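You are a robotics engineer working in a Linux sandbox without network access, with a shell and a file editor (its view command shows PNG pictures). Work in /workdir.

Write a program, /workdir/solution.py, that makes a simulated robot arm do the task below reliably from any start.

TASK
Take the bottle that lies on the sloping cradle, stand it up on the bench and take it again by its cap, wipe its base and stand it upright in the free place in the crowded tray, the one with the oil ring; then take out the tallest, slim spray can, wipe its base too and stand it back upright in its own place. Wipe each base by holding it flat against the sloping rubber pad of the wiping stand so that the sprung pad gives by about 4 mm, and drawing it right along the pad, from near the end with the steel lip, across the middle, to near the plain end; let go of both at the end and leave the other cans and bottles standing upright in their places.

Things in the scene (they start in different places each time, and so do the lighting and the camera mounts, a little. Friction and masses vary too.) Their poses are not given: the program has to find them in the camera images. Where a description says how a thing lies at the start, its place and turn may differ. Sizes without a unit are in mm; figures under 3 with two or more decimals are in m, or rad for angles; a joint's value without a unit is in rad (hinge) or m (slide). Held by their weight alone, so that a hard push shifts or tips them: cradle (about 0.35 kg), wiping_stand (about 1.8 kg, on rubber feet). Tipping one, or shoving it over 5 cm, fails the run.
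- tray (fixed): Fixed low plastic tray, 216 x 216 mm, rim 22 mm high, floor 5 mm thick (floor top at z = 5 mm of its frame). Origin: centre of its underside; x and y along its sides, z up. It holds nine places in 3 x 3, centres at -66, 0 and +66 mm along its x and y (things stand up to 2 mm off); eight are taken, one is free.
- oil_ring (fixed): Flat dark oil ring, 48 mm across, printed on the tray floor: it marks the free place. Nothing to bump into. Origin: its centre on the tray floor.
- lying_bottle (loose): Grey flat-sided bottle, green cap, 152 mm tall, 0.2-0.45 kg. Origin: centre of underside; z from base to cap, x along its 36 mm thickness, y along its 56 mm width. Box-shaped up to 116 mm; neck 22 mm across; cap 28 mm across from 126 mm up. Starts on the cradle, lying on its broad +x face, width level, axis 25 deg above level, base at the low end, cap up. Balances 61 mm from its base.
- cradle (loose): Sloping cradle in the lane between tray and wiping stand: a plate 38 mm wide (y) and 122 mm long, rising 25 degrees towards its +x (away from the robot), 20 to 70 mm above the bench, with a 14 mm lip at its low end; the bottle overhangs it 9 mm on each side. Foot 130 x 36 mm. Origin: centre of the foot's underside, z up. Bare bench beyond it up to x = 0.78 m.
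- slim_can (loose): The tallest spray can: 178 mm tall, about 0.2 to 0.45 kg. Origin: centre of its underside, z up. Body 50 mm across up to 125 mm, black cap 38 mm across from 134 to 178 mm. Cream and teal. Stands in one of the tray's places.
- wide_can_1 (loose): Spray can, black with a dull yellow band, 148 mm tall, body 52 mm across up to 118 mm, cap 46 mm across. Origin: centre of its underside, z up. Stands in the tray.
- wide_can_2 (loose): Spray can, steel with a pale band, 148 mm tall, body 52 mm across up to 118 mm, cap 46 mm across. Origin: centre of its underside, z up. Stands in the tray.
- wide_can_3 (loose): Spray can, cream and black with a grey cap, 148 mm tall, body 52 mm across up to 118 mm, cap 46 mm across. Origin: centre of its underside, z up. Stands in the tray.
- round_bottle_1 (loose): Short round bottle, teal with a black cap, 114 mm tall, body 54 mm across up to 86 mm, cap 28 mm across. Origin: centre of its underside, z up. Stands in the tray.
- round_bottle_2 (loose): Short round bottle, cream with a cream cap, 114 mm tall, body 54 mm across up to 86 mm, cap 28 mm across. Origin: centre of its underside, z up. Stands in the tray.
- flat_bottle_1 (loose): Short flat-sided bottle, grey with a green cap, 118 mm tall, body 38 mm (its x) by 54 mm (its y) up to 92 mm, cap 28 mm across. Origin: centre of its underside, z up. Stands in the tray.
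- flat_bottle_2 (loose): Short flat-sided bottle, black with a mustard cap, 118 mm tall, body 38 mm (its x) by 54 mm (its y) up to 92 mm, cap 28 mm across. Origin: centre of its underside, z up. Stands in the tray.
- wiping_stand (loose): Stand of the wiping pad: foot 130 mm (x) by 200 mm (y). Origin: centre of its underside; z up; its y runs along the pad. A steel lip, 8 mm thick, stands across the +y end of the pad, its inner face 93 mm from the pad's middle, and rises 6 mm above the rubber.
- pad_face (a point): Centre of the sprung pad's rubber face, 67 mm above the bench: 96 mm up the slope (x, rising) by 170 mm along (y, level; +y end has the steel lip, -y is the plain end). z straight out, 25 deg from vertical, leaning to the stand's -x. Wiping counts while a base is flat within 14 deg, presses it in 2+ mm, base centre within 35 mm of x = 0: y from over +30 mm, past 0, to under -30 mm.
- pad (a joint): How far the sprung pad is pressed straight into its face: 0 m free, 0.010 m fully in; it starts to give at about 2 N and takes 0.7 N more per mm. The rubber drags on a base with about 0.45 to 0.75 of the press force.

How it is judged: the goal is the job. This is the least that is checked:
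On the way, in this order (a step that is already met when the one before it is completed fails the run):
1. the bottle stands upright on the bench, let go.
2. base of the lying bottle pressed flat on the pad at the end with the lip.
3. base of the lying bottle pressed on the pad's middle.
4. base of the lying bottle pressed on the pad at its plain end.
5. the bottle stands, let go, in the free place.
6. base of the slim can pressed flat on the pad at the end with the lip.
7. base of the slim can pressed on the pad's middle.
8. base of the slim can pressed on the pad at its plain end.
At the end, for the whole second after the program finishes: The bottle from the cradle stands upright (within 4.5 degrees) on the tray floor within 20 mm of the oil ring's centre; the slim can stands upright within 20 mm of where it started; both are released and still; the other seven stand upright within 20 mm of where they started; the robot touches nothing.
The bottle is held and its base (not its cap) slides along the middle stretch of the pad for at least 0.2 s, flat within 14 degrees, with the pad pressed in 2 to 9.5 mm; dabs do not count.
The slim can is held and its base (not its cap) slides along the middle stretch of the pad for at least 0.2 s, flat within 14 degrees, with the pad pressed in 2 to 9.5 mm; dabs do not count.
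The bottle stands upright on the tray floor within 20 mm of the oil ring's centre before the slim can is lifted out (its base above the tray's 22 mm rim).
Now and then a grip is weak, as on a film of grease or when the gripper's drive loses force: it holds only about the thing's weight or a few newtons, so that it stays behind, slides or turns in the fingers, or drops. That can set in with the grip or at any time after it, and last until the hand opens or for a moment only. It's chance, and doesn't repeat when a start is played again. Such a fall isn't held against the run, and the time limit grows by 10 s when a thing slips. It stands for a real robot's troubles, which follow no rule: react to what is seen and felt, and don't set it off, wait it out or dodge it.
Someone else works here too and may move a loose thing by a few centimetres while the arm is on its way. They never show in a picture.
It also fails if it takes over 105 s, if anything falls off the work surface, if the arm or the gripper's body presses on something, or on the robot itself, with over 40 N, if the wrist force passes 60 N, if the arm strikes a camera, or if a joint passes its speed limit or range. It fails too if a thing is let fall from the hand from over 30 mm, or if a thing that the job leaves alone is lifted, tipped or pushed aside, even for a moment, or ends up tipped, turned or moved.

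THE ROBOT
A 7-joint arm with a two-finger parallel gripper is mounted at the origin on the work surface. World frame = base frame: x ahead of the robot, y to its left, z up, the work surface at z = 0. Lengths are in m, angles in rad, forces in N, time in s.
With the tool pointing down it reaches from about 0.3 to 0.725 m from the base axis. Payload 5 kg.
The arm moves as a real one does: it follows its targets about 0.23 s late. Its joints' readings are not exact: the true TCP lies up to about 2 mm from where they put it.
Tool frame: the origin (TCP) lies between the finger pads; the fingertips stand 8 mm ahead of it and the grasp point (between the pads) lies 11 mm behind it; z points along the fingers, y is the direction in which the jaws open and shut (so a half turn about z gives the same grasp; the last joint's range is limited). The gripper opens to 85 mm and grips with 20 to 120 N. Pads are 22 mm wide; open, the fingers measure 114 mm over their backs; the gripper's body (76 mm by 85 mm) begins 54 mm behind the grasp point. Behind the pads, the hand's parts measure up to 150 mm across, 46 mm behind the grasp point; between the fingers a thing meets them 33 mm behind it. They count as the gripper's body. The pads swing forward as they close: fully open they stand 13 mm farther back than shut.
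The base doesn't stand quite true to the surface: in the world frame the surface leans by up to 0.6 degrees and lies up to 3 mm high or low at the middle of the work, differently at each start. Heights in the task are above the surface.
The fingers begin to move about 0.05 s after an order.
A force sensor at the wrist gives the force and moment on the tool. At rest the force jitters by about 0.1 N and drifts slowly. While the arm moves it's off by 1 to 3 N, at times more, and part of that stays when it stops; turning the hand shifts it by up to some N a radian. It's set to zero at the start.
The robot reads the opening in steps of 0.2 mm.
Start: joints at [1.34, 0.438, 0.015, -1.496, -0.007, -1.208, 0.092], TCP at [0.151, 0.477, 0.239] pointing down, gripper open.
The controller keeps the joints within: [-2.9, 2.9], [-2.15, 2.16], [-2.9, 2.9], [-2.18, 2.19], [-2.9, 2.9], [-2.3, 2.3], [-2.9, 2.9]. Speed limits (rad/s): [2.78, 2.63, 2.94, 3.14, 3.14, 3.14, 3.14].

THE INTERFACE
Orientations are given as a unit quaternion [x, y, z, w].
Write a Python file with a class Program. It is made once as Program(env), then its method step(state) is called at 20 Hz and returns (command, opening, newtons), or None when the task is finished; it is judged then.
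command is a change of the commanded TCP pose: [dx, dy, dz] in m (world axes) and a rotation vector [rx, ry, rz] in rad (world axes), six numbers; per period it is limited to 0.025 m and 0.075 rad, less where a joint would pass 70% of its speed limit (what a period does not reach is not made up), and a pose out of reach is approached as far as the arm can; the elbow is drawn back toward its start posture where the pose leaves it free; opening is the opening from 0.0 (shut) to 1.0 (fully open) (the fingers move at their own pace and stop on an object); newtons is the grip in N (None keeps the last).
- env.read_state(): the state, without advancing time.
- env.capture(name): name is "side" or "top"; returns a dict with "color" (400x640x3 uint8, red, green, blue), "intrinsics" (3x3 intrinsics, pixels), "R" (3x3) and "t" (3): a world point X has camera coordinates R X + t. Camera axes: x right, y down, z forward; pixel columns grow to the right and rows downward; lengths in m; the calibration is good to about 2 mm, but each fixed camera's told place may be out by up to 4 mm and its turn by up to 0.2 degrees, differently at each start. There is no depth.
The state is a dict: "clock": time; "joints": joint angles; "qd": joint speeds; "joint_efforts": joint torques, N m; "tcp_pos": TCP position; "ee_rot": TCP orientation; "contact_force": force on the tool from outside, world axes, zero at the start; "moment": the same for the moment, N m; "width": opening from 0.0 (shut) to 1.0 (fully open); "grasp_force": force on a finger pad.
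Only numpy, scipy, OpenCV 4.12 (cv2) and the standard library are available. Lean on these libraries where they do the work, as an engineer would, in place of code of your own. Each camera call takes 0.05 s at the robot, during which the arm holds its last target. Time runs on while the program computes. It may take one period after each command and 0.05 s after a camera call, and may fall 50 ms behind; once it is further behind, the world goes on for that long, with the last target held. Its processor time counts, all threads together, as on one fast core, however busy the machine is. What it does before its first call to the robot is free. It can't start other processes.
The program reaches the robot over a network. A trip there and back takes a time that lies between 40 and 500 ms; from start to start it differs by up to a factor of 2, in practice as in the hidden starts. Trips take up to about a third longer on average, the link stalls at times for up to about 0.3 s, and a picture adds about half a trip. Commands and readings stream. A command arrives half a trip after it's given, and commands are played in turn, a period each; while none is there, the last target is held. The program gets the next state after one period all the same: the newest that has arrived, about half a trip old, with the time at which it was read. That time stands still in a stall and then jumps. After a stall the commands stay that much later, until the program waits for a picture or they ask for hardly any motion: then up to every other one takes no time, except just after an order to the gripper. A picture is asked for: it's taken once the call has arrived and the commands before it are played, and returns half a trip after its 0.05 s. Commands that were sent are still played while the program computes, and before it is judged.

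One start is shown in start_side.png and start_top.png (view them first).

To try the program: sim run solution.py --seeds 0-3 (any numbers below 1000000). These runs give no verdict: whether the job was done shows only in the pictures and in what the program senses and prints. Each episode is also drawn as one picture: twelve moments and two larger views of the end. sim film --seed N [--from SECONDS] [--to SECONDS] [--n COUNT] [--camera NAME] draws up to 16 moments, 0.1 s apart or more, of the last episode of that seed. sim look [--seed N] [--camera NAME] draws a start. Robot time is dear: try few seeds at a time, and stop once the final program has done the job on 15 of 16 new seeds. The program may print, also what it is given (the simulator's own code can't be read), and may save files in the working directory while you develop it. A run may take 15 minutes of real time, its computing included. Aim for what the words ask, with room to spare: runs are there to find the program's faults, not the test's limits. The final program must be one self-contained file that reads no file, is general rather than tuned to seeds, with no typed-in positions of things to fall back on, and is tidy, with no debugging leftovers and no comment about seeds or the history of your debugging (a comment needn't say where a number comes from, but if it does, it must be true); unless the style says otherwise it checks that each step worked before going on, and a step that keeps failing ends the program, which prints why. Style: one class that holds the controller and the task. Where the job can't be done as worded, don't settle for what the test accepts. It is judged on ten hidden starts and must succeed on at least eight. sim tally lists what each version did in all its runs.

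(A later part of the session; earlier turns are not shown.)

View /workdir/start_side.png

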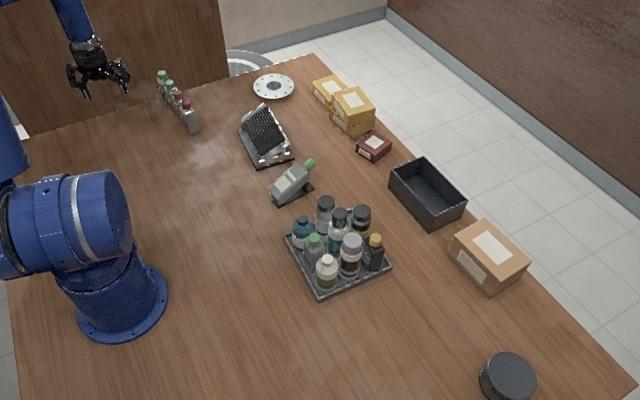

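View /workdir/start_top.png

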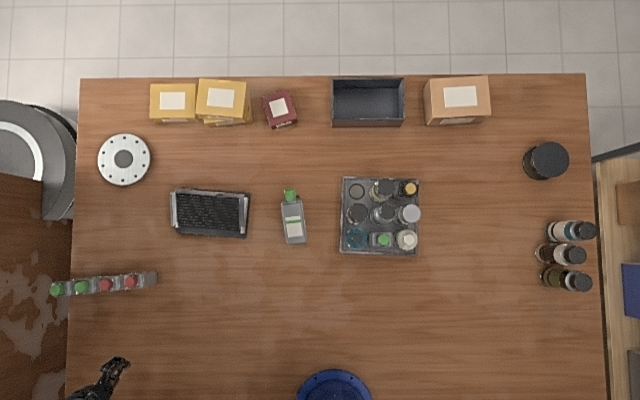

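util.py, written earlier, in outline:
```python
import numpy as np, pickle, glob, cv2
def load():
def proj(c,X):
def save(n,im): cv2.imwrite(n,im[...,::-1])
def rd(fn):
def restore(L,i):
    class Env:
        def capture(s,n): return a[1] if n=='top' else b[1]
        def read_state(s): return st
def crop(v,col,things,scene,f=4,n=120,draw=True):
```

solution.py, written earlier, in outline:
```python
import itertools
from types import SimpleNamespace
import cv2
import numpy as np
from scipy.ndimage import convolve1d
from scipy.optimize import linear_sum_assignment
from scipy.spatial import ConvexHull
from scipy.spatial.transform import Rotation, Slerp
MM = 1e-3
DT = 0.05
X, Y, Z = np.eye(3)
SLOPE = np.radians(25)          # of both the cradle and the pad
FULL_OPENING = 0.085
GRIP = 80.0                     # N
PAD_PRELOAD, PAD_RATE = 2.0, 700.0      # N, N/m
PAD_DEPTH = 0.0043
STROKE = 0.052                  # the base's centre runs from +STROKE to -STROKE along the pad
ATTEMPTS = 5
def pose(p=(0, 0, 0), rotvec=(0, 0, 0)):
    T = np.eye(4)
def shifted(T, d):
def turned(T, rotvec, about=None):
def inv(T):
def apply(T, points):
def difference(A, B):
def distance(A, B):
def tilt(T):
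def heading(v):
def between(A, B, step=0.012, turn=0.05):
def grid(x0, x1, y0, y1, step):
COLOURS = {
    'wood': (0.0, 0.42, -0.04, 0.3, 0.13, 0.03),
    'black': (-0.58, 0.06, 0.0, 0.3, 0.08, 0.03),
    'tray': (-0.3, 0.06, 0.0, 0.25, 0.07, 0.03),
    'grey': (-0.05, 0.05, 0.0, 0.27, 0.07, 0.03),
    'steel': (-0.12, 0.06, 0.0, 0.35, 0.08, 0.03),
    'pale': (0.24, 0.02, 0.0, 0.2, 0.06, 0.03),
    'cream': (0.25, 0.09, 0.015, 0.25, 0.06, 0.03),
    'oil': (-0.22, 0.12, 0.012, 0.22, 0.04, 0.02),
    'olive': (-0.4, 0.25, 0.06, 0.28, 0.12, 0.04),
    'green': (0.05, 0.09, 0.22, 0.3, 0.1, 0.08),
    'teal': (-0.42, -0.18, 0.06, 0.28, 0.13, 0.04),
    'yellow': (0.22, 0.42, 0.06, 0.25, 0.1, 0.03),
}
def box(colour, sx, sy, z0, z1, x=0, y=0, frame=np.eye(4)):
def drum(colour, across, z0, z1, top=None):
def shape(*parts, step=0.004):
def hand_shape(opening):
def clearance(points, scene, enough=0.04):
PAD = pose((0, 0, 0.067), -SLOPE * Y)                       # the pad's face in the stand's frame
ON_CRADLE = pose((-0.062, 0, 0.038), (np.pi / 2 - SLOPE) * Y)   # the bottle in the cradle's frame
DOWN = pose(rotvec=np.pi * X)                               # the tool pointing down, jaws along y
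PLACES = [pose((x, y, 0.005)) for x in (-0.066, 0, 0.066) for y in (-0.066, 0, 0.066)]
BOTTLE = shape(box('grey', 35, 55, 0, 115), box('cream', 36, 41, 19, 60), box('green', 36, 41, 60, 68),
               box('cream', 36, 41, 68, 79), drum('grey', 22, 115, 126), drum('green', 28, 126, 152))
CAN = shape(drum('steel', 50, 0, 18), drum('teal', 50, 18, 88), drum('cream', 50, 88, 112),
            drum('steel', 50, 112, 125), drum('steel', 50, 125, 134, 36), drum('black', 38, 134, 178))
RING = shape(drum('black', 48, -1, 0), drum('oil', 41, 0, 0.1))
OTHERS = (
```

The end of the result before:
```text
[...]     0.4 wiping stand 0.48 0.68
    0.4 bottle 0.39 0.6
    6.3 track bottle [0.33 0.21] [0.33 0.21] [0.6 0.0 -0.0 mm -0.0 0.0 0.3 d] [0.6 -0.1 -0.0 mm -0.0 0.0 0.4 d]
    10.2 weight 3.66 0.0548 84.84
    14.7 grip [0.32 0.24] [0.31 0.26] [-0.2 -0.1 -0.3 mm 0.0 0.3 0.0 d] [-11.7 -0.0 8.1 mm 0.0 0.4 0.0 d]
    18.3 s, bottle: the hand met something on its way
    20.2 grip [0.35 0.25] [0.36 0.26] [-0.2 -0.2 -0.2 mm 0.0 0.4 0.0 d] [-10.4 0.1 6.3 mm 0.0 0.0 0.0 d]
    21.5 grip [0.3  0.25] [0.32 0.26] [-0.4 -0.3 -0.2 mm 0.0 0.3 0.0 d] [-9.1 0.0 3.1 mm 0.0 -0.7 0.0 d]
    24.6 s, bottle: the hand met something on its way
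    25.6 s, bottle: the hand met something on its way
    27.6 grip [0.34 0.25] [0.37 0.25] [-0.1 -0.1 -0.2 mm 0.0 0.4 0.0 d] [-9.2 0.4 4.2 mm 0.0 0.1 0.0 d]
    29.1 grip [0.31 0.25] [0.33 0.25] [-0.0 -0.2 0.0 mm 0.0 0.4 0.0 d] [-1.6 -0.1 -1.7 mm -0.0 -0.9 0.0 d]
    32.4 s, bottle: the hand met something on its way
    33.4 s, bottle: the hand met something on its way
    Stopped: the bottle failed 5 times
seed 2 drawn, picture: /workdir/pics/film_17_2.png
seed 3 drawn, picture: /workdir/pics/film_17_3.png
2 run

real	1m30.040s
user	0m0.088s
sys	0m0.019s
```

```bash
cd /workdir; python3 -c "
from util import *
L=rd('20609833');trace(L,13.9,16.8);print();trace(L,21.5,24.3);print();L=rd('20610148');trace(L,23.5,25.8)
import solution as S
o=[]
for f,i in (('20609833',1),('20609833',2),('20610148',1),('20610148',2)):
  p,a,b=restore(rd(f),i);V=p.look();T=p.tool@p.bottle.grip if p.held else p.bottle.pose
  o.append(np.vstack([crop(v,c,[(S.BOTTLE,T),p.arm()[-1]],p.arm(),5,96) for v,c in zip(V,(a,b))]))
save('pics/o.png',np.hstack(o))
"
```

View /workdir/pics/o.png

```text
13.90 [662.0 -38.9  84.0] [-0.1 -0.6 -7.1] F [-1.1 -0.8 -2.6] M [-27.9  82.9  -2.1] w54.8 g85 qd0.22 stand_up/put_on_bench/set_down/settle
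13.95 [661.5 -38.2  81.0] [ 0.4 -1.3 -4.1] F [-1.6 -0.7 -3.1] M [-28.4  85.0   0.2] w54.8 g85 qd0.16 stand_up/put_on_bench/set_down/settle
14.00 [661.3 -38.0  78.9] [ 0.6 -1.5 -2.0] F [-1.8 -1.1 -3.3] M [-27.8  85.1  -1.1] w54.8 g85 qd0.10 stand_up/put_on_bench/set_down/settle
14.04 [661.2 -38.1  77.9] [ 0.7 -1.4 -1.0] F [-1.6 -0.9 -3.2] M [-28.9  84.4  -0.7] w54.8 g85 qd0.05 stand_up/put_on_bench/set_down/settle
14.09 [661.4 -38.4  77.5] [ 0.5 -1.1 -0.5] F [-1.3 -1.1 -3.0] M [-29.7  82.8  -1.3] w54.8 g85 qd0.03 stand_up/put_on_bench/set_down/settle
14.15 [661.7 -38.9  77.5] [ 0.2 -0.6 -0.6] F [-1.2 -1.0 -2.7] M [-28.1  81.0  -2.0] w54.8 g85 qd0.02 stand_up/put_on_bench/set_down/mean_force
14.19 [661.8 -39.0  77.6] [ 0.1 -0.5 -0.6] F [-1.4 -0.9 -2.6] M [-28.1  81.0  -1.6] w54.8 g85 qd0.01 stand_up/put_on_bench/set_down/mean_force
14.25 [662.0 -39.2  77.7] [-0.1 -0.3 -0.7] F [-1.3 -0.9 -2.8] M [-28.9  82.1  -1.9] w54.8 g85 qd0.01 stand_up/put_on_bench/set_down/mean_force
14.30 [662.1 -39.2  77.7] [-0.2 -0.3 -0.8] F [-1.2 -0.8 -2.8] M [-28.3  81.5  -2.3] w54.8 g85 qd0.01 stand_up/put_on_bench/set_down/mean_force
14.34 [662.1 -39.3  77.8] [-0.2 -0.2 -0.8] F [-1.3 -0.7 -3.0] M [-27.5  80.9  -1.7] w54.8 g85 qd0.00 stand_up/put_on_bench/set_down/mean_force
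14.39 [662.2 -39.3  77.8] [-0.3 -0.2 -1.2] F [-1.3 -1.0 -2.8] M [-28.0  81.1  -1.6] w54.8 g85 qd0.00 stand_up/put_on_bench/set_down/feel
14.45 [662.2 -39.4  77.8] [-0.3 -0.1 -1.7] F [-1.3 -0.9 -2.8] M [-28.1  81.5  -1.9] w54.8 g85 qd0.00 stand_up/put_on_bench/set_down/feel
14.50 [662.2 -39.4  77.8] [-0.3 -0.1 -2.1] F [-1.5 -1.1 -2.8] M [-28.0  81.3  -1.7] w54.8 g85 qd0.00 stand_up/put_on_bench/set_down/feel
14.55 [662.2 -39.4  77.8] [-0.3 -0.1 -2.5] F [-1.4 -0.9 -2.9] M [-27.4  81.4  -1.7] w54.8 g85 qd0.00 stand_up/put_on_bench/set_down/feel
14.59 [662.2 -39.4  77.8] [-0.3 -0.1 -2.9] F [-1.4 -0.8 -2.8] M [-28.1  81.6  -1.8] w54.8 g85 qd0.00 stand_up/put_on_bench/set_down/feel
14.65 [662.3 -39.5  77.8] [-0.4 -0.0 -3.3] F [-1.3 -0.9 -2.7] M [-27.4  81.9  -1.7] w54.8 g85 qd0.01 stand_up/put_on_bench/set_down/feel
14.69 [662.3 -39.6  77.8] [-0.4  0.1 -3.7] F [-1.3 -0.9 -2.7] M [-28.2  81.6  -1.8] w54.8 g85 qd0.01 stand_up/put_on_bench/set_down/feel
14.75 [662.3 -39.7  77.6] [-0.4  0.2 -3.9] F [-1.1 -1.1 -2.6] M [-28.6  79.7  -2.3] w54.8 g85 qd0.02 stand_up/put_on_bench/set_down/feel
14.80 [662.3 -39.7  77.2] [-0.4  0.2 -3.9] F [-1.5 -1.0 -2.8] M [-28.1  80.7  -2.2] w54.8 g85 qd0.03 stand_up/put_on_bench/set_down/feel
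14.85 [662.2 -39.6  76.7] [-0.3  0.1 -3.8] F [-1.5 -0.9 -3.0] M [-28.5  81.3  -1.6] w54.8 g85 qd0.03 stand_up/put_on_bench/set_down/feel
14.90 [662.2 -39.5  76.1] [-0.3  0.0 -3.6] F [-1.4 -0.9 -2.7] M [-27.2  81.4  -0.6] w54.8 g85 qd0.04 stand_up/put_on_bench/set_down/feel
14.94 [662.1 -39.4  75.7] [-0.2 -0.0 -3.5] F [-1.6 -1.3 -3.0] M [-29.6  82.3  -2.4] w54.8 g85 qd0.03 stand_up/put_on_bench/set_down/feel
14.99 [662.2 -39.2  75.3] [-0.3 -0.3 -3.6] F [-1.7 -1.1 -2.8] M [-28.1  82.5  -2.1] w54.8 g85 qd0.03 stand_up/put_on_bench/set_down/feel
15.05 [662.1 -38.7  75.0] [-0.2 -0.8 -3.6] F [-1.4 -0.9 -2.6] M [-27.9  80.5  -1.4] w54.8 g85 qd0.03 stand_up/put_on_bench/set_down/feel
15.09 [661.9 -38.5  74.6] [-0.0 -1.0 -3.7] F [-2.0 -0.6 -2.6] M [-27.9  80.7  -0.7] w54.8 g85 qd0.03 stand_up/put_on_bench/set_down/feel
15.15 [661.8 -38.6  74.2] [ 0.1 -0.9 -3.6] F [-1.7 -0.7 -2.5] M [-27.7  81.2  -1.5] w54.8 g85 qd0.02 stand_up/put_on_bench/set_down/feel
15.20 [661.8 -38.8  73.8] [ 0.1 -0.7 -3.6] F [-1.5 -0.7 -2.8] M [-28.7  81.4  -2.7] w54.8 g85 qd0.03 stand_up/put_on_bench/set_down/feel
15.24 [661.8 -39.0  73.4] [ 0.1 -0.5 -3.7] F [-1.7 -0.9 -2.7] M [-28.7  80.9  -1.9] w54.8 g85 qd0.03 stand_up/put_on_bench/set_down/feel
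15.30 [661.8 -39.1  72.9] [ 0.1 -0.4 -3.6] F [-1.5 -0.9 -2.7] M [-27.7  80.8  -1.6] w54.8 g85 qd0.03 stand_up/put_on_bench/set_down/feel
15.34 [661.8 -39.1  72.6] [ 0.1 -0.4 -3.6] F [-1.5 -0.8 -2.6] M [-28.5  82.0  -1.3] w54.8 g85 qd0.03 stand_up/put_on_bench/set_down/feel
15.40 [661.8 -39.1  72.0] [ 0.1 -0.4 -3.5] F [-1.4 -0.9 -2.4] M [-28.1  81.1  -1.8] w54.8 g85 qd0.03 stand_up/put_on_bench/set_down/feel
15.44 [661.7 -39.1  71.7] [ 0.1 -0.4 -3.5] F [-1.3 -0.8 -2.5] M [-28.3  81.5  -1.9] w54.8 g85 qd0.03 stand_up/put_on_bench/set_down/feel
15.49 [661.7 -39.1  71.2] [ 0.2 -0.3 -3.5] F [-1.5 -0.9 -2.3] M [-28.1  81.5  -2.6] w54.8 g85 qd0.03 stand_up/put_on_bench/set_down/feel
15.55 [661.7 -39.2  70.7] [ 0.2 -0.3 -3.4] F [-1.5 -0.8 -2.5] M [-29.3  81.4  -1.5] w54.8 g85 qd0.03 stand_up/put_on_bench/set_down/feel
15.60 [661.7 -39.2  70.3] [ 0.2 -0.3 -3.3] F [-1.8 -1.0 -2.5] M [-28.4  81.4  -2.2] w54.8 g85 qd0.03 stand_up/put_on_bench/set_down/feel
15.65 [661.7 -39.2  69.8] [ 0.2 -0.3 -3.3] F [-1.4 -0.8 -2.6] M [-27.5  81.1  -1.9] w54.8 g85 qd0.03 stand_up/put_on_bench/set_down/feel
15.70 [661.7 -39.2  69.4] [ 0.2 -0.3 -3.2] F [-1.4 -0.9 -2.5] M [-28.3  81.2  -1.6] w54.8 g85 qd0.03 stand_up/put_on_bench/set_down/feel
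15.74 [661.7 -39.2  69.0] [ 0.2 -0.3 -2.9] F [-1.8 -1.2 -0.4] M [-17.2  54.3  -4.8] w54.8 g85 qd0.03 stand_up/put_on_bench/set_down/move
15.79 [661.9 -39.1  69.0] [-0.0 -0.4 -2.6] F [-3.8 -3.1 12.9] M [ 27.3 -55.5 -15.6] w54.8 g86 qd0.02 stand_up/put_on_bench/set_down/move
15.85 [662.2 -38.7  69.0] [-0.4 -0.7 -1.9] F [-3.0 -2.2  7.0] M [  4.1  -1.5 -10.8] w54.8 g86 qd0.02 stand_up/put_on_bench/set_down/move
15.89 [662.4 -38.6  69.0] [-0.7 -0.7 -0.9] F [-4.0 -3.0 13.6] M [ 30.7 -56.8 -12.5] w54.8 g86 qd0.02 stand_up/put_on_bench/set_down/move
15.95 [662.6 -38.4  68.9] [0.0 0.0 0.0] F [-5.5 -4.1 25.8] M [  85.7 -173.9  -17.1] w54.8 g87 qd0.02 stand_up/put_on_bench/set_down/move/back_off
16.00 [662.8 -38.3  68.9] [-0.2 -0.1  0.0] F [-6.1 -4.4 28.6] M [  94.6 -202.3  -21.3] w54.8 g87 qd0.02 recover/pause
16.05 [663.0 -38.2  68.9] [-0.3 -0.3  0.0] F [-5.9 -4.5 28.8] M [  90.1 -202.6  -23.2] w54.8 g87 qd0.01 recover/pause
16.09 [663.0 -38.1  68.9] [-0.4 -0.4 -0.0] F [-5.1 -3.8 26.0] M [  87.0 -184.9  -20.7] w54.8 g87 qd0.00 recover/pause
16.15 [663.0 -38.1  68.9] [-0.4 -0.4 -0.0] F [-5.0 -3.3 23.3] M [  82.7 -154.0  -13.1] w54.8 g87 qd0.00 recover/pause
16.19 [663.0 -38.1  69.0] [-0.4 -0.4 -0.1] F [-5.1 -3.0 18.7] M [ 59.2 -95.8  -8.7] w54.8 g87 qd0.01 recover/pause
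16.24 [663.0 -38.0  69.0] [-0.4 -0.4 -0.1] F [-3.7 -1.8  8.5] M [24.5 -2.6  3.2] w54.8 g86 qd0.01 recover/pause
16.30 [663.0 -38.0  69.1] [-0.4 -0.4 -0.2] F [-2.4 -0.8  1.3] M [-2.0 55.8  4.9] w54.8 g85 qd0.00 recover/pause
16.35 [663.0 -38.1  69.1] [-0.4 -0.4 -0.2] F [-1.6 -0.7 -1.0] M [-13.9  70.5   1.7] w54.8 g85 qd0.00 recover/pause
16.40 [663.1 -38.1  69.2] [-0.4 -0.3 -0.2] F [-1.5 -0.7 -1.7] M [-18.1  71.8   0.8] w54.8 g85 qd0.00 recover/travel/move
16.45 [663.1 -38.1  69.2] [-0.4 -0.3  1.0] F [-1.6 -0.8 -1.9] M [-20.1  74.9   0.5] w54.8 g85 qd0.00 recover/travel/move
16.49 [663.1 -38.1  69.2] [-0.4 -0.3  5.9] F [-1.6 -0.9 -2.4] M [-25.1  79.0  -0.8] w54.8 g85 qd0.00 recover/travel/move
16.54 [663.1 -38.1  69.2] [-0.5 -0.4 15.9] F [-1.6 -1.1 -2.6] M [-28.0  80.8  -2.2] w54.8 g85 qd0.00 recover/travel/move
16.60 [663.1 -38.1  69.2] [-0.7 -0.7 29.4] F [-1.5 -1.0 -2.6] M [-28.0  81.7  -1.5] w54.8 g85 qd0.00 recover/travel/move
16.64 [663.1 -38.1  69.2] [-0.9 -1.0 42.7] F [-1.5 -1.0 -2.6] M [-28.0  80.3  -1.8] w54.8 g85 qd0.00 recover/travel/move
16.70 [663.0 -38.0  69.2] [-1.0 -1.4 52.1] F [-1.6 -1.0 -1.9] M [-25.2  70.6  -3.4] w54.8 g85 qd0.01 recover/travel/move
16.75 [662.7 -37.9  69.2] [-0.8 -1.5 56.7] F [-1.7 -0.8 -3.2] M [-26.9  85.1  -0.0] w54.8 g85 qd0.05 recover/travel/move
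16.79 [662.6 -38.4  70.2] [-0.7 -1.1 56.8] F [-1.4 -2.6 -4.5] M [-40.8  91.4 -11.7] w54.8 g85 qd0.19 recover/travel/move
16.79 [662.6 -38.4  70.2] [-0.7 -1.1 56.8] F [-1.4 -2.6 -4.5] M [-40.8  91.4 -11.7] w54.8 g85 qd0.19 recover/travel/settle
16.79 [662.6 -38.4  70.2] [-0.7 -1.1 56.8] F [-1.4 -2.6 -4.5] M [-40.8  91.4 -11.7] w54.8 g85 qd0.19 recover/travel/settle

21.52 [662.1 -38.7  74.9] [-0.2 -0.8 -3.6] F [-1.4 -1.0 -2.7] M [-28.1  81.3  -2.2] w54.8 g85 qd0.02 recover/put_on_bench/set_down/feel
21.58 [661.9 -38.5  74.5] [ 0.0 -1.0 -3.5] F [-1.7 -1.0 -2.8] M [-27.1  81.2   0.2] w54.8 g85 qd0.03 recover/put_on_bench/set_down/feel
21.63 [661.8 -38.6  74.1] [ 0.1 -0.8 -3.6] F [-1.6 -1.0 -2.7] M [-27.7  81.0  -0.9] w54.8 g85 qd0.02 recover/put_on_bench/set_down/feel
21.68 [661.8 -38.9  73.8] [ 0.1 -0.6 -3.6] F [-1.5 -1.2 -2.6] M [-28.5  81.6  -2.5] w54.8 g85 qd0.03 recover/put_on_bench/set_down/feel
21.73 [661.8 -39.0  73.4] [ 0.1 -0.5 -3.6] F [-1.4 -1.1 -2.6] M [-28.3  81.4  -2.0] w54.8 g85 qd0.02 recover/put_on_bench/set_down/feel
21.77 [661.8 -39.1  72.9] [ 0.1 -0.4 -3.6] F [-1.6 -1.1 -2.6] M [-29.0  80.7  -1.5] w54.8 g85 qd0.03 recover/put_on_bench/set_down/feel
21.83 [661.8 -39.1  72.4] [ 0.1 -0.4 -3.5] F [-1.2 -1.3 -2.9] M [-27.8  82.2  -1.4] w54.8 g85 qd0.03 recover/put_on_bench/set_down/feel
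21.88 [661.8 -39.1  72.0] [ 0.1 -0.4 -3.4] F [-1.3 -1.6 -2.4] M [-28.1  80.7  -1.5] w54.8 g85 qd0.03 recover/put_on_bench/set_down/feel
21.93 [661.7 -39.1  71.5] [ 0.2 -0.4 -3.4] F [-1.3 -1.4 -2.7] M [-28.2  80.8  -1.2] w54.8 g85 qd0.03 recover/put_on_bench/set_down/feel
21.98 [661.7 -39.2  71.1] [ 0.2 -0.3 -3.3] F [-1.3 -1.4 -2.7] M [-28.0  81.3  -1.8] w54.8 g85 qd0.03 recover/put_on_bench/set_down/feel
22.03 [661.7 -39.2  70.6] [ 0.2 -0.3 -3.3] F [-1.2 -1.3 -2.6] M [-28.4  81.6  -1.9] w54.8 g85 qd0.03 recover/put_on_bench/set_down/feel
22.08 [661.7 -39.2  70.2] [ 0.2 -0.3 -3.2] F [-1.2 -1.2 -2.7] M [-28.2  81.0  -1.6] w54.8 g85 qd0.03 recover/put_on_bench/set_down/feel
22.12 [661.7 -39.2  69.8] [ 0.2 -0.3 -3.3] F [-1.3 -1.1 -2.5] M [-27.1  81.5  -1.4] w54.8 g85 qd0.03 recover/put_on_bench/set_down/feel
22.18 [661.7 -39.2  69.4] [ 0.2 -0.3 -3.2] F [-1.2 -1.1 -2.4] M [-28.6  80.9  -1.5] w54.8 g85 qd0.03 recover/put_on_bench/set_down/feel
22.23 [661.8 -39.2  69.0] [ 0.1 -0.3 -2.8] F [-2.3 -2.8  5.2] M [ -5.4  11.5 -12.1] w54.8 g85 qd0.02 recover/put_on_bench/set_down/move
22.28 [662.0 -38.9  69.0] [-0.1 -0.6 -2.6] F [-3.1 -2.7  8.3] M [  8.2 -10.6 -11.2] w54.8 g86 qd0.02 recover/put_on_bench/set_down/move
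22.33 [662.3 -38.6  69.0] [-0.4 -0.8 -1.9] F [-2.9 -2.5  7.6] M [ 7.5 -5.1 -9.1] w54.8 g86 qd0.02 recover/put_on_bench/set_down/move
22.38 [662.4 -38.6  69.0] [-0.6 -0.7 -0.9] F [-4.3 -3.5 15.7] M [ 44.0 -75.5 -11.3] w54.8 g86 qd0.02 recover/put_on_bench/set_down/move
22.43 [662.7 -38.4  68.9] [-0.9 -0.8 -0.1] F [-5.6 -4.3 25.7] M [  85.6 -172.8  -16.7] w54.8 g87 qd0.02 recover/put_on_bench/set_down/move
22.48 [662.9 -38.2  68.9] [-1.1 -1.0  0.1] F [-5.8 -4.6 27.9] M [  92.1 -196.4  -20.4] w54.8 g87 qd0.01 recover/put_on_bench/set_down/move
22.53 [663.0 -38.1  68.9] [-1.2 -1.1  0.1] F [-5.6 -4.5 28.4] M [ 101.1 -206.4  -18.4] w54.8 g87 qd0.02 recover/put_on_bench/set_down/let_go/settle
22.58 [663.0 -38.0  68.9] [-1.3 -1.2  0.1] F [-5.1 -4.4 24.8] M [  79.5 -168.9  -21.2] w54.8 g87 qd0.00 recover/put_on_bench/set_down/let_go/settle
22.62 [663.0 -38.1  68.9] [-1.3 -1.2  0.1] F [-5.1 -3.9 23.9] M [  84.9 -159.8  -12.8] w54.8 g87 qd0.00 recover/put_on_bench/set_down/let_go/settle
22.68 [663.0 -38.1  68.9] [-1.3 -1.1  0.1] F [-5.3 -3.1 24.0] M [  95.3 -158.9   -6.3] w54.8 g87 qd0.00 recover/put_on_bench/set_down/let_go/settle
22.73 [663.0 -38.1  68.9] [-1.2 -1.1  0.1] F [-5.3 -2.6 23.9] M [ 101.8 -157.8   -0.2] w54.8 g87 qd0.00 recover/put_on_bench/set_down/let_go/settle
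22.77 [663.0 -38.1  68.9] [-1.2 -1.1  0.1] F [-5.1 -2.7 23.8] M [ 106.5 -156.5    2.8] w54.8 g87 qd0.00 recover/put_on_bench/set_down/let_go/settle
22.82 [663.0 -38.1  68.9] [-1.2 -1.1  0.1] F [-5.0 -2.3 23.6] M [ 110.0 -156.5    4.7] w54.8 g87 qd0.00 recover/put_on_bench/set_down/let_go/settle
22.88 [663.0 -38.1  68.9] [-1.2 -1.1  0.1] F [-5.1 -2.2 23.6] M [ 112.0 -156.4    6.9] w54.8 g87 qd0.00 recover/put_on_bench/set_down/let_go/settle
22.93 [663.0 -38.1  68.9] [-1.2 -1.1  0.1] F [-5.2 -2.1 23.5] M [ 113.2 -156.8    7.4] w54.8 g87 qd0.00 recover/put_on_bench/set_down/let_go/settle
22.98 [663.0 -38.1  68.9] [-1.2 -1.1  0.1] F [-5.1 -1.9 23.6] M [ 113.8 -156.9    8.4] w54.8 g87 qd0.00 recover/put_on_bench/set_down/let_go/settle
23.02 [663.0 -38.1  68.9] [-1.2 -1.1  0.1] F [-5.2 -1.9 23.7] M [ 115.2 -156.1    8.5] w54.8 g87 qd0.00 recover/put_on_bench/set_down/let_go/settle
23.08 [663.0 -38.1  68.9] [-1.2 -1.1  0.1] F [-5.1 -2.0 23.5] M [ 115.0 -156.1    8.2] w54.8 g87 qd0.00 recover/put_on_bench/set_down/let_go/settle
23.13 [663.0 -38.1  68.9] [-1.2 -1.1  0.1] F [-5.3 -2.0 23.7] M [ 115.2 -155.7    8.9] w54.8 g87 qd0.00 recover/put_on_bench/set_down/let_go/settle
23.18 [663.0 -38.1  68.9] [-1.2 -1.1  0.1] F [-5.1 -1.9 23.6] M [ 115.6 -156.3    8.5] w54.8 g87 qd0.00 recover/put_on_bench/set_down/let_go/settle
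23.23 [663.0 -38.1  68.9] [-1.2 -1.1  0.1] F [-5.1 -1.9 23.7] M [ 115.1 -156.1    9.7] w54.8 g87 qd0.00 recover/put_on_bench/set_down/let_go/settle
23.28 [663.0 -38.1  68.9] [-1.2 -1.1  0.1] F [-5.3 -2.0 23.8] M [ 115.5 -155.9    8.0] w54.8 g87 qd0.00 recover/put_on_bench/set_down/let_go/settle
23.33 [663.0 -38.1  68.9] [-1.2 -1.1  0.1] F [-5.1 -1.9 23.8] M [ 114.6 -156.6    9.3] w54.8 g87 qd0.00 recover/put_on_bench/set_down/let_go/settle
23.38 [663.0 -38.1  68.9] [-1.2 -1.1  0.1] F [-5.1 -2.0 23.6] M [ 115.1 -155.8    9.3] w54.8 g87 qd0.00 recover/put_on_bench/set_down/let_go/settle
23.43 [663.0 -38.1  68.9] [-1.2 -1.1  0.1] F [-5.2 -2.0 23.6] M [ 115.6 -156.5    8.6] w54.8 g87 qd0.00 recover/put_on_bench/set_down/let_go/settle
23.48 [663.0 -38.1  68.9] [-1.2 -1.1  0.1] F [-5.3 -2.0 23.7] M [ 115.9 -156.3    9.1] w54.8 g87 qd0.00 recover/put_on_bench/set_down/let_go/settle
23.52 [663.0 -38.1  68.9] [-1.2 -1.1  0.1] F [-5.2 -2.1 23.7] M [ 114.4 -155.9    9.7] w54.8 g87 qd0.00 recover/put_on_bench/set_down/let_go/settle
23.58 [663.0 -38.1  68.9] [-1.2 -1.1  0.1] F [-5.1 -2.1 23.6] M [ 115.2 -155.5    9.3] w54.8 g87 qd0.00 recover/put_on_bench/set_down/let_go/settle
23.63 [663.0 -38.1  68.9] [-1.2 -1.1  0.1] F [-5.2 -2.1 23.7] M [ 115.7 -156.1    8.7] w54.8 g87 qd0.00 recover/put_on_bench/set_down/let_go/settle
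23.68 [663.0 -38.1  68.9] [-1.2 -1.1  0.1] F [-5.1 -2.0 23.7] M [ 116.0 -156.0    7.9] w54.8 g87 qd0.00 recover/put_on_bench/set_down/let_go/settle
23.73 [663.0 -38.1  68.9] [-1.2 -1.1  0.1] F [-5.4 -2.1 23.6] M [ 115.7 -156.0    9.0] w54.8 g87 qd0.00 recover/put_on_bench/set_down/let_go/settle
23.77 [663.0 -38.1  68.9] [-1.2 -1.1  0.1] F [-5.0 -1.9 23.7] M [ 115.9 -156.7    9.1] w54.8 g87 qd0.00 recover/put_on_bench/set_down/let_go/settle
23.83 [663.0 -38.1  68.9] [-1.2 -1.1  0.1] F [-5.1 -2.0 23.7] M [ 115.9 -156.4   10.0] w54.8 g87 qd0.00 recover/put_on_bench/set_down/let_go/set_fingers
23.88 [663.0 -38.1  68.9] [-1.2 -1.1  0.1] F [-5.2 -2.1 23.7] M [ 115.5 -155.6    8.8] w54.8 g87 qd0.00 recover/put_on_bench/set_down/let_go/set_fingers
23.93 [663.0 -38.1  68.9] [-1.2 -1.1  0.1] F [-5.3 -2.1 23.6] M [ 115.3 -156.3    8.7] w54.8 g87 qd0.00 recover/put_on_bench/set_down/let_go/set_fingers
23.98 [663.0 -38.1  68.9] [-1.2 -1.1  0.1] F [-5.2 -2.1 23.7] M [ 115.2 -156.1    9.4] w54.8 g87 qd0.00 recover/put_on_bench/set_down/let_go/set_fingers
24.03 [662.8 -38.1  68.8] [-1.1 -1.1  0.2] F [-2.4 -1.0 -0.8] M [-16.2  54.5   0.3] w58.3 g0 qd0.01 recover/put_on_bench/set_down/let_go/set_fingers
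24.08 [662.9 -38.1  68.8] [-1.1 -1.1  0.2] F [-1.3 -1.5 -0.1] M [-18.4  47.8  -3.9] w65.3 g0 qd0.00 recover/put_on_bench/set_down/let_go/set_fingers
24.12 [662.9 -38.1  68.8] [-1.1 -1.1  0.2] F [-1.3 -1.2 -0.1] M [-17.4  48.7  -2.3] w71.1 g0 qd0.00 recover/put_on_bench/set_down/let_go/set_fingers
24.18 [662.9 -38.1  68.8] [-1.1 -1.1  0.2] F [-1.2 -1.2 -0.2] M [-17.6  47.8  -1.9] w77.8 g0 qd0.00 recover/put_on_bench/set_down/let_go/set_fingers
24.23 [662.9 -38.1  68.8] [-1.1 -1.1  0.2] F [-1.4 -1.3 -0.2] M [-16.7  49.2  -1.1] w84.4 g0 qd0.00 recover/pause
24.24 [662.9 -38.1  68.8] [-1.1 -1.1  0.2] F [-1.5 -1.2 -0.2] M [-16.6  48.8  -1.5] w84.5 g0 qd0.00 recover/pause

23.52 [441.4 -98.1  73.7] [-0.4 -0.6 -3.7] F [ 0.2 -0.8 -3.0] M [-75.9  68.4  -1.4] w54.8 g85 qd0.02 recover/put_on_bench/set_down/feel
23.57 [441.4 -98.1  73.3] [-0.4 -0.6 -3.7] F [ 0.2 -0.6 -3.0] M [-75.7  69.6  -1.5] w54.8 g85 qd0.02 recover/put_on_bench/set_down/feel
23.62 [441.4 -98.1  72.9] [-0.4 -0.6 -3.7] F [ 0.4 -0.7 -2.9] M [-76.9  68.8  -1.5] w54.8 g85 qd0.02 recover/put_on_bench/set_down/feel
23.68 [441.4 -98.1  72.5] [-0.4 -0.6 -3.7] F [ 0.0 -0.7 -2.8] M [-76.6  67.8  -1.1] w54.8 g85 qd0.02 recover/put_on_bench/set_down/feel
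23.73 [441.4 -98.1  72.1] [-0.4 -0.6 -3.7] F [ 0.1 -0.7 -2.9] M [-76.3  68.1  -1.1] w54.8 g85 qd0.02 recover/put_on_bench/set_down/feel
23.77 [441.4 -98.1  71.7] [-0.4 -0.6 -3.7] F [ 0.1 -0.7 -2.7] M [-76.6  68.2  -1.3] w54.8 g85 qd0.02 recover/put_on_bench/set_down/feel
23.82 [441.4 -98.0  71.4] [-0.3 -0.6 -3.8] F [ 0.1 -0.5 -2.7] M [-76.1  67.9  -1.0] w54.8 g85 qd0.02 recover/put_on_bench/set_down/feel
23.87 [441.4 -98.0  70.9] [-0.3 -0.7 -3.8] F [ 0.1 -0.5 -2.6] M [-77.0  68.4  -2.0] w54.8 g85 qd0.02 recover/put_on_bench/set_down/feel
23.92 [441.4 -98.0  70.5] [-0.3 -0.7 -3.7] F [ 0.0 -0.5 -2.6] M [-76.0  67.9  -1.1] w54.8 g85 qd0.02 recover/put_on_bench/set_down/feel
23.97 [441.3 -98.0  70.1] [-0.3 -0.7 -3.7] F [ 0.1 -0.7 -2.7] M [-77.1  67.7  -1.3] w54.8 g85 qd0.02 recover/put_on_bench/set_down/feel
24.02 [441.3 -97.9  69.6] [-0.3 -0.8 -3.6] F [ 0.3 -0.4 -2.6] M [-76.4  67.9  -0.9] w54.8 g85 qd0.02 recover/put_on_bench/set_down/feel
24.07 [441.3 -97.9  69.3] [-0.3 -0.8 -3.7] F [ 0.2 -0.5 -2.9] M [-76.1  68.4  -1.2] w54.8 g85 qd0.02 recover/put_on_bench/set_down/feel
24.12 [441.3 -97.9  68.8] [-0.2 -0.8 -3.6] F [ 0.0 -0.5 -2.7] M [-76.6  68.1  -1.4] w54.8 g85 qd0.02 recover/put_on_bench/set_down/feel
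24.17 [441.3 -97.9  68.4] [-0.2 -0.8 -3.7] F [ 0.2 -0.9 -2.9] M [-76.4  68.6  -1.2] w54.8 g85 qd0.02 recover/put_on_bench/set_down/feel
24.22 [441.2 -97.9  68.0] [-0.2 -0.8 -3.6] F [-0.0 -0.8 -2.9] M [-76.6  68.1  -1.8] w54.8 g85 qd0.02 recover/put_on_bench/set_down/feel
24.27 [441.2 -97.8  67.6] [-0.2 -0.8 -3.6] F [-0.0 -0.5 -2.9] M [-76.8  67.6  -1.5] w54.8 g85 qd0.02 recover/put_on_bench/set_down/feel
24.32 [441.2 -97.8  67.2] [-0.2 -0.9 -3.6] F [ 0.2 -0.7 -2.8] M [-76.1  67.9  -1.7] w54.8 g85 qd0.02 recover/put_on_bench/set_down/feel
24.37 [441.1 -97.9  66.8] [-0.1 -0.7 -3.6] F [ 0.0 -0.6 -2.7] M [-75.2  68.0  -1.4] w54.8 g85 qd0.02 recover/put_on_bench/set_down/feel
24.42 [441.1 -98.2  66.3] [-0.0 -0.5 -3.6] F [-0.1 -0.6 -2.9] M [-76.7  67.8  -1.4] w54.8 g85 qd0.02 recover/put_on_bench/set_down/feel
24.48 [441.0 -98.4  65.9] [ 0.0 -0.3 -3.2] F [-1.1  0.1  5.0] M [ 1.9  5.2 16.1] w54.8 g85 qd0.02 recover/put_on_bench/set_down/move
24.52 [441.1 -98.4  65.9] [-0.1 -0.3 -2.8] F [-4.1  0.5 19.9] M [135.2 -91.1  49.8] w54.8 g87 qd0.02 recover/put_on_bench/set_down/move
24.57 [441.2 -98.4  65.8] [0.0 0.0 0.0] F [-6.4  0.7 31.2] M [ 232.9 -173.2   69.7] w54.8 g88 qd0.02 recover/put_on_bench/set_down/move/back_off
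24.62 [441.4 -98.4  65.8] [-0.1  0.0  0.0] F [-8.4  0.9 42.4] M [ 339.3 -252.4   94.1] w54.8 g88 qd0.02 recover/pause
24.68 [441.5 -98.4  65.8] [-0.3  0.0  0.1] F [-9.8  0.7 51.6] M [ 421.3 -317.3  110.3] w54.8 g89 qd0.02 recover/pause
24.72 [441.6 -98.4  65.7] [-0.4  0.0  0.1] F [-10.8   0.8  58.1] M [ 479.9 -366.0  119.8] w54.8 g90 qd0.01 recover/pause
24.77 [441.8 -98.4  65.7] [-0.5  0.0  0.1] F [-10.8   1.1  61.2] M [ 514.0 -397.8  123.4] w54.8 g90 qd0.01 recover/pause
24.82 [441.8 -98.5  65.7] [-0.6  0.1  0.1] F [-9.5  2.0 57.5] M [ 492.2 -380.8  118.7] w54.8 g90 qd0.00 recover/pause
24.88 [441.8 -98.5  65.7] [-0.6  0.1  0.1] F [-9.4  2.8 56.3] M [ 492.9 -369.4  124.0] w54.8 g90 qd0.00 recover/pause
24.92 [441.8 -98.5  65.8] [-0.6  0.1  0.1] F [-7.6  1.3 49.7] M [ 408.6 -334.9   93.0] w54.8 g89 qd0.00 recover/pause
24.97 [441.8 -98.5  65.8] [-0.6  0.1  0.1] F [-7.4  1.8 49.2] M [ 413.5 -331.8   96.8] w54.8 g89 qd0.00 recover/pause
25.02 [441.8 -98.5  65.8] [-0.6  0.1  0.1] F [-7.5  2.2 49.1] M [ 418.3 -332.1   98.4] w54.8 g89 qd0.00 recover/travel/move
25.07 [441.8 -98.5  65.8] [-0.6  0.1  1.3] F [-7.3  2.1 49.1] M [ 418.5 -331.4   98.6] w54.8 g89 qd0.00 recover/travel/move
25.12 [441.8 -98.5  65.8] [-0.6  0.1  6.3] F [-7.4  2.2 49.0] M [ 418.6 -331.0   99.5] w54.8 g89 qd0.00 recover/travel/move
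25.17 [441.8 -98.5  65.8] [-0.6  0.1 16.3] F [-7.4  2.1 49.1] M [ 418.6 -331.2   99.4] w54.8 g89 qd0.00 recover/travel/move
25.23 [441.8 -98.5  65.8] [-0.6  0.1 30.0] F [-7.3  2.0 49.1] M [ 419.3 -331.4   99.3] w54.8 g89 qd0.00 recover/travel/move
25.27 [441.8 -98.5  65.8] [-0.6 -0.0 43.7] F [-5.7  0.7 43.2] M [ 339.2 -300.0   69.3] w54.8 g89 qd0.00 recover/travel/move
25.32 [441.8 -98.5  65.8] [-0.7 -0.1 53.6] F [-5.8  0.7 43.2] M [ 339.0 -299.2   69.8] w54.8 g89 qd0.00 recover/travel/move
25.37 [441.8 -98.5  65.8] [-0.8 -0.2 58.5] F [-1.9 -1.4 30.7] M [ 181.0 -237.3   13.3] w54.8 g88 qd0.09 recover/travel/move
25.42 [442.0 -99.2  66.4] [-0.6  0.3 38.6] F [-1.6  0.1 -4.6] M [-83.0  88.5  10.9] w54.8 g85 qd0.24 recover/travel/move/back_off
25.47 [ 442.6 -100.1   69.4] [-0.9  1.1 16.4] F [ 0.3 -1.5 -4.8] M [-98.2  82.6  -7.4] w54.8 g85 qd0.29 recover/travel/move/back_off
25.52 [442.9 -99.9  77.6] [ -0.9   0.7 -11.2] F [ 0.3 -0.6 -3.9] M [-79.3  75.3   1.1] w54.8 g85 qd0.40 recover/travel/move/back_off
25.57 [ 443.4 -100.3   85.2] [ -1.4   1.2 -18.8] F [ 0.2 -0.1 -2.6] M [-76.5  71.9   0.1] w54.8 g85 qd0.48 recover/pause
25.62 [ 444.2 -101.5   94.5] [ -2.2   2.4 -28.1] F [ 0.3 -0.9 -1.7] M [-66.7  63.9   0.4] w54.8 g85 qd0.46 recover/pause
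25.68 [ 445.2 -103.6  102.3] [ -3.2   4.5 -35.9] F [ 0.3 -1.4  0.5] M [-59.6  54.6  -1.2] w54.8 g85 qd0.25 recover/pause
25.72 [ 445.6 -104.6  103.9] [ -3.6   5.4 -37.5] F [ 0.8 -2.2  0.2] M [-67.4  49.7 -13.1] w54.8 g85 qd0.05 recover/pause
25.77 [ 444.8 -103.5  101.6] [ -2.8   4.4 -35.2] F [0.2 0.3 0.6] M [-50.8  51.6   3.2] w54.8 g85 qd0.35 recover/pause
```

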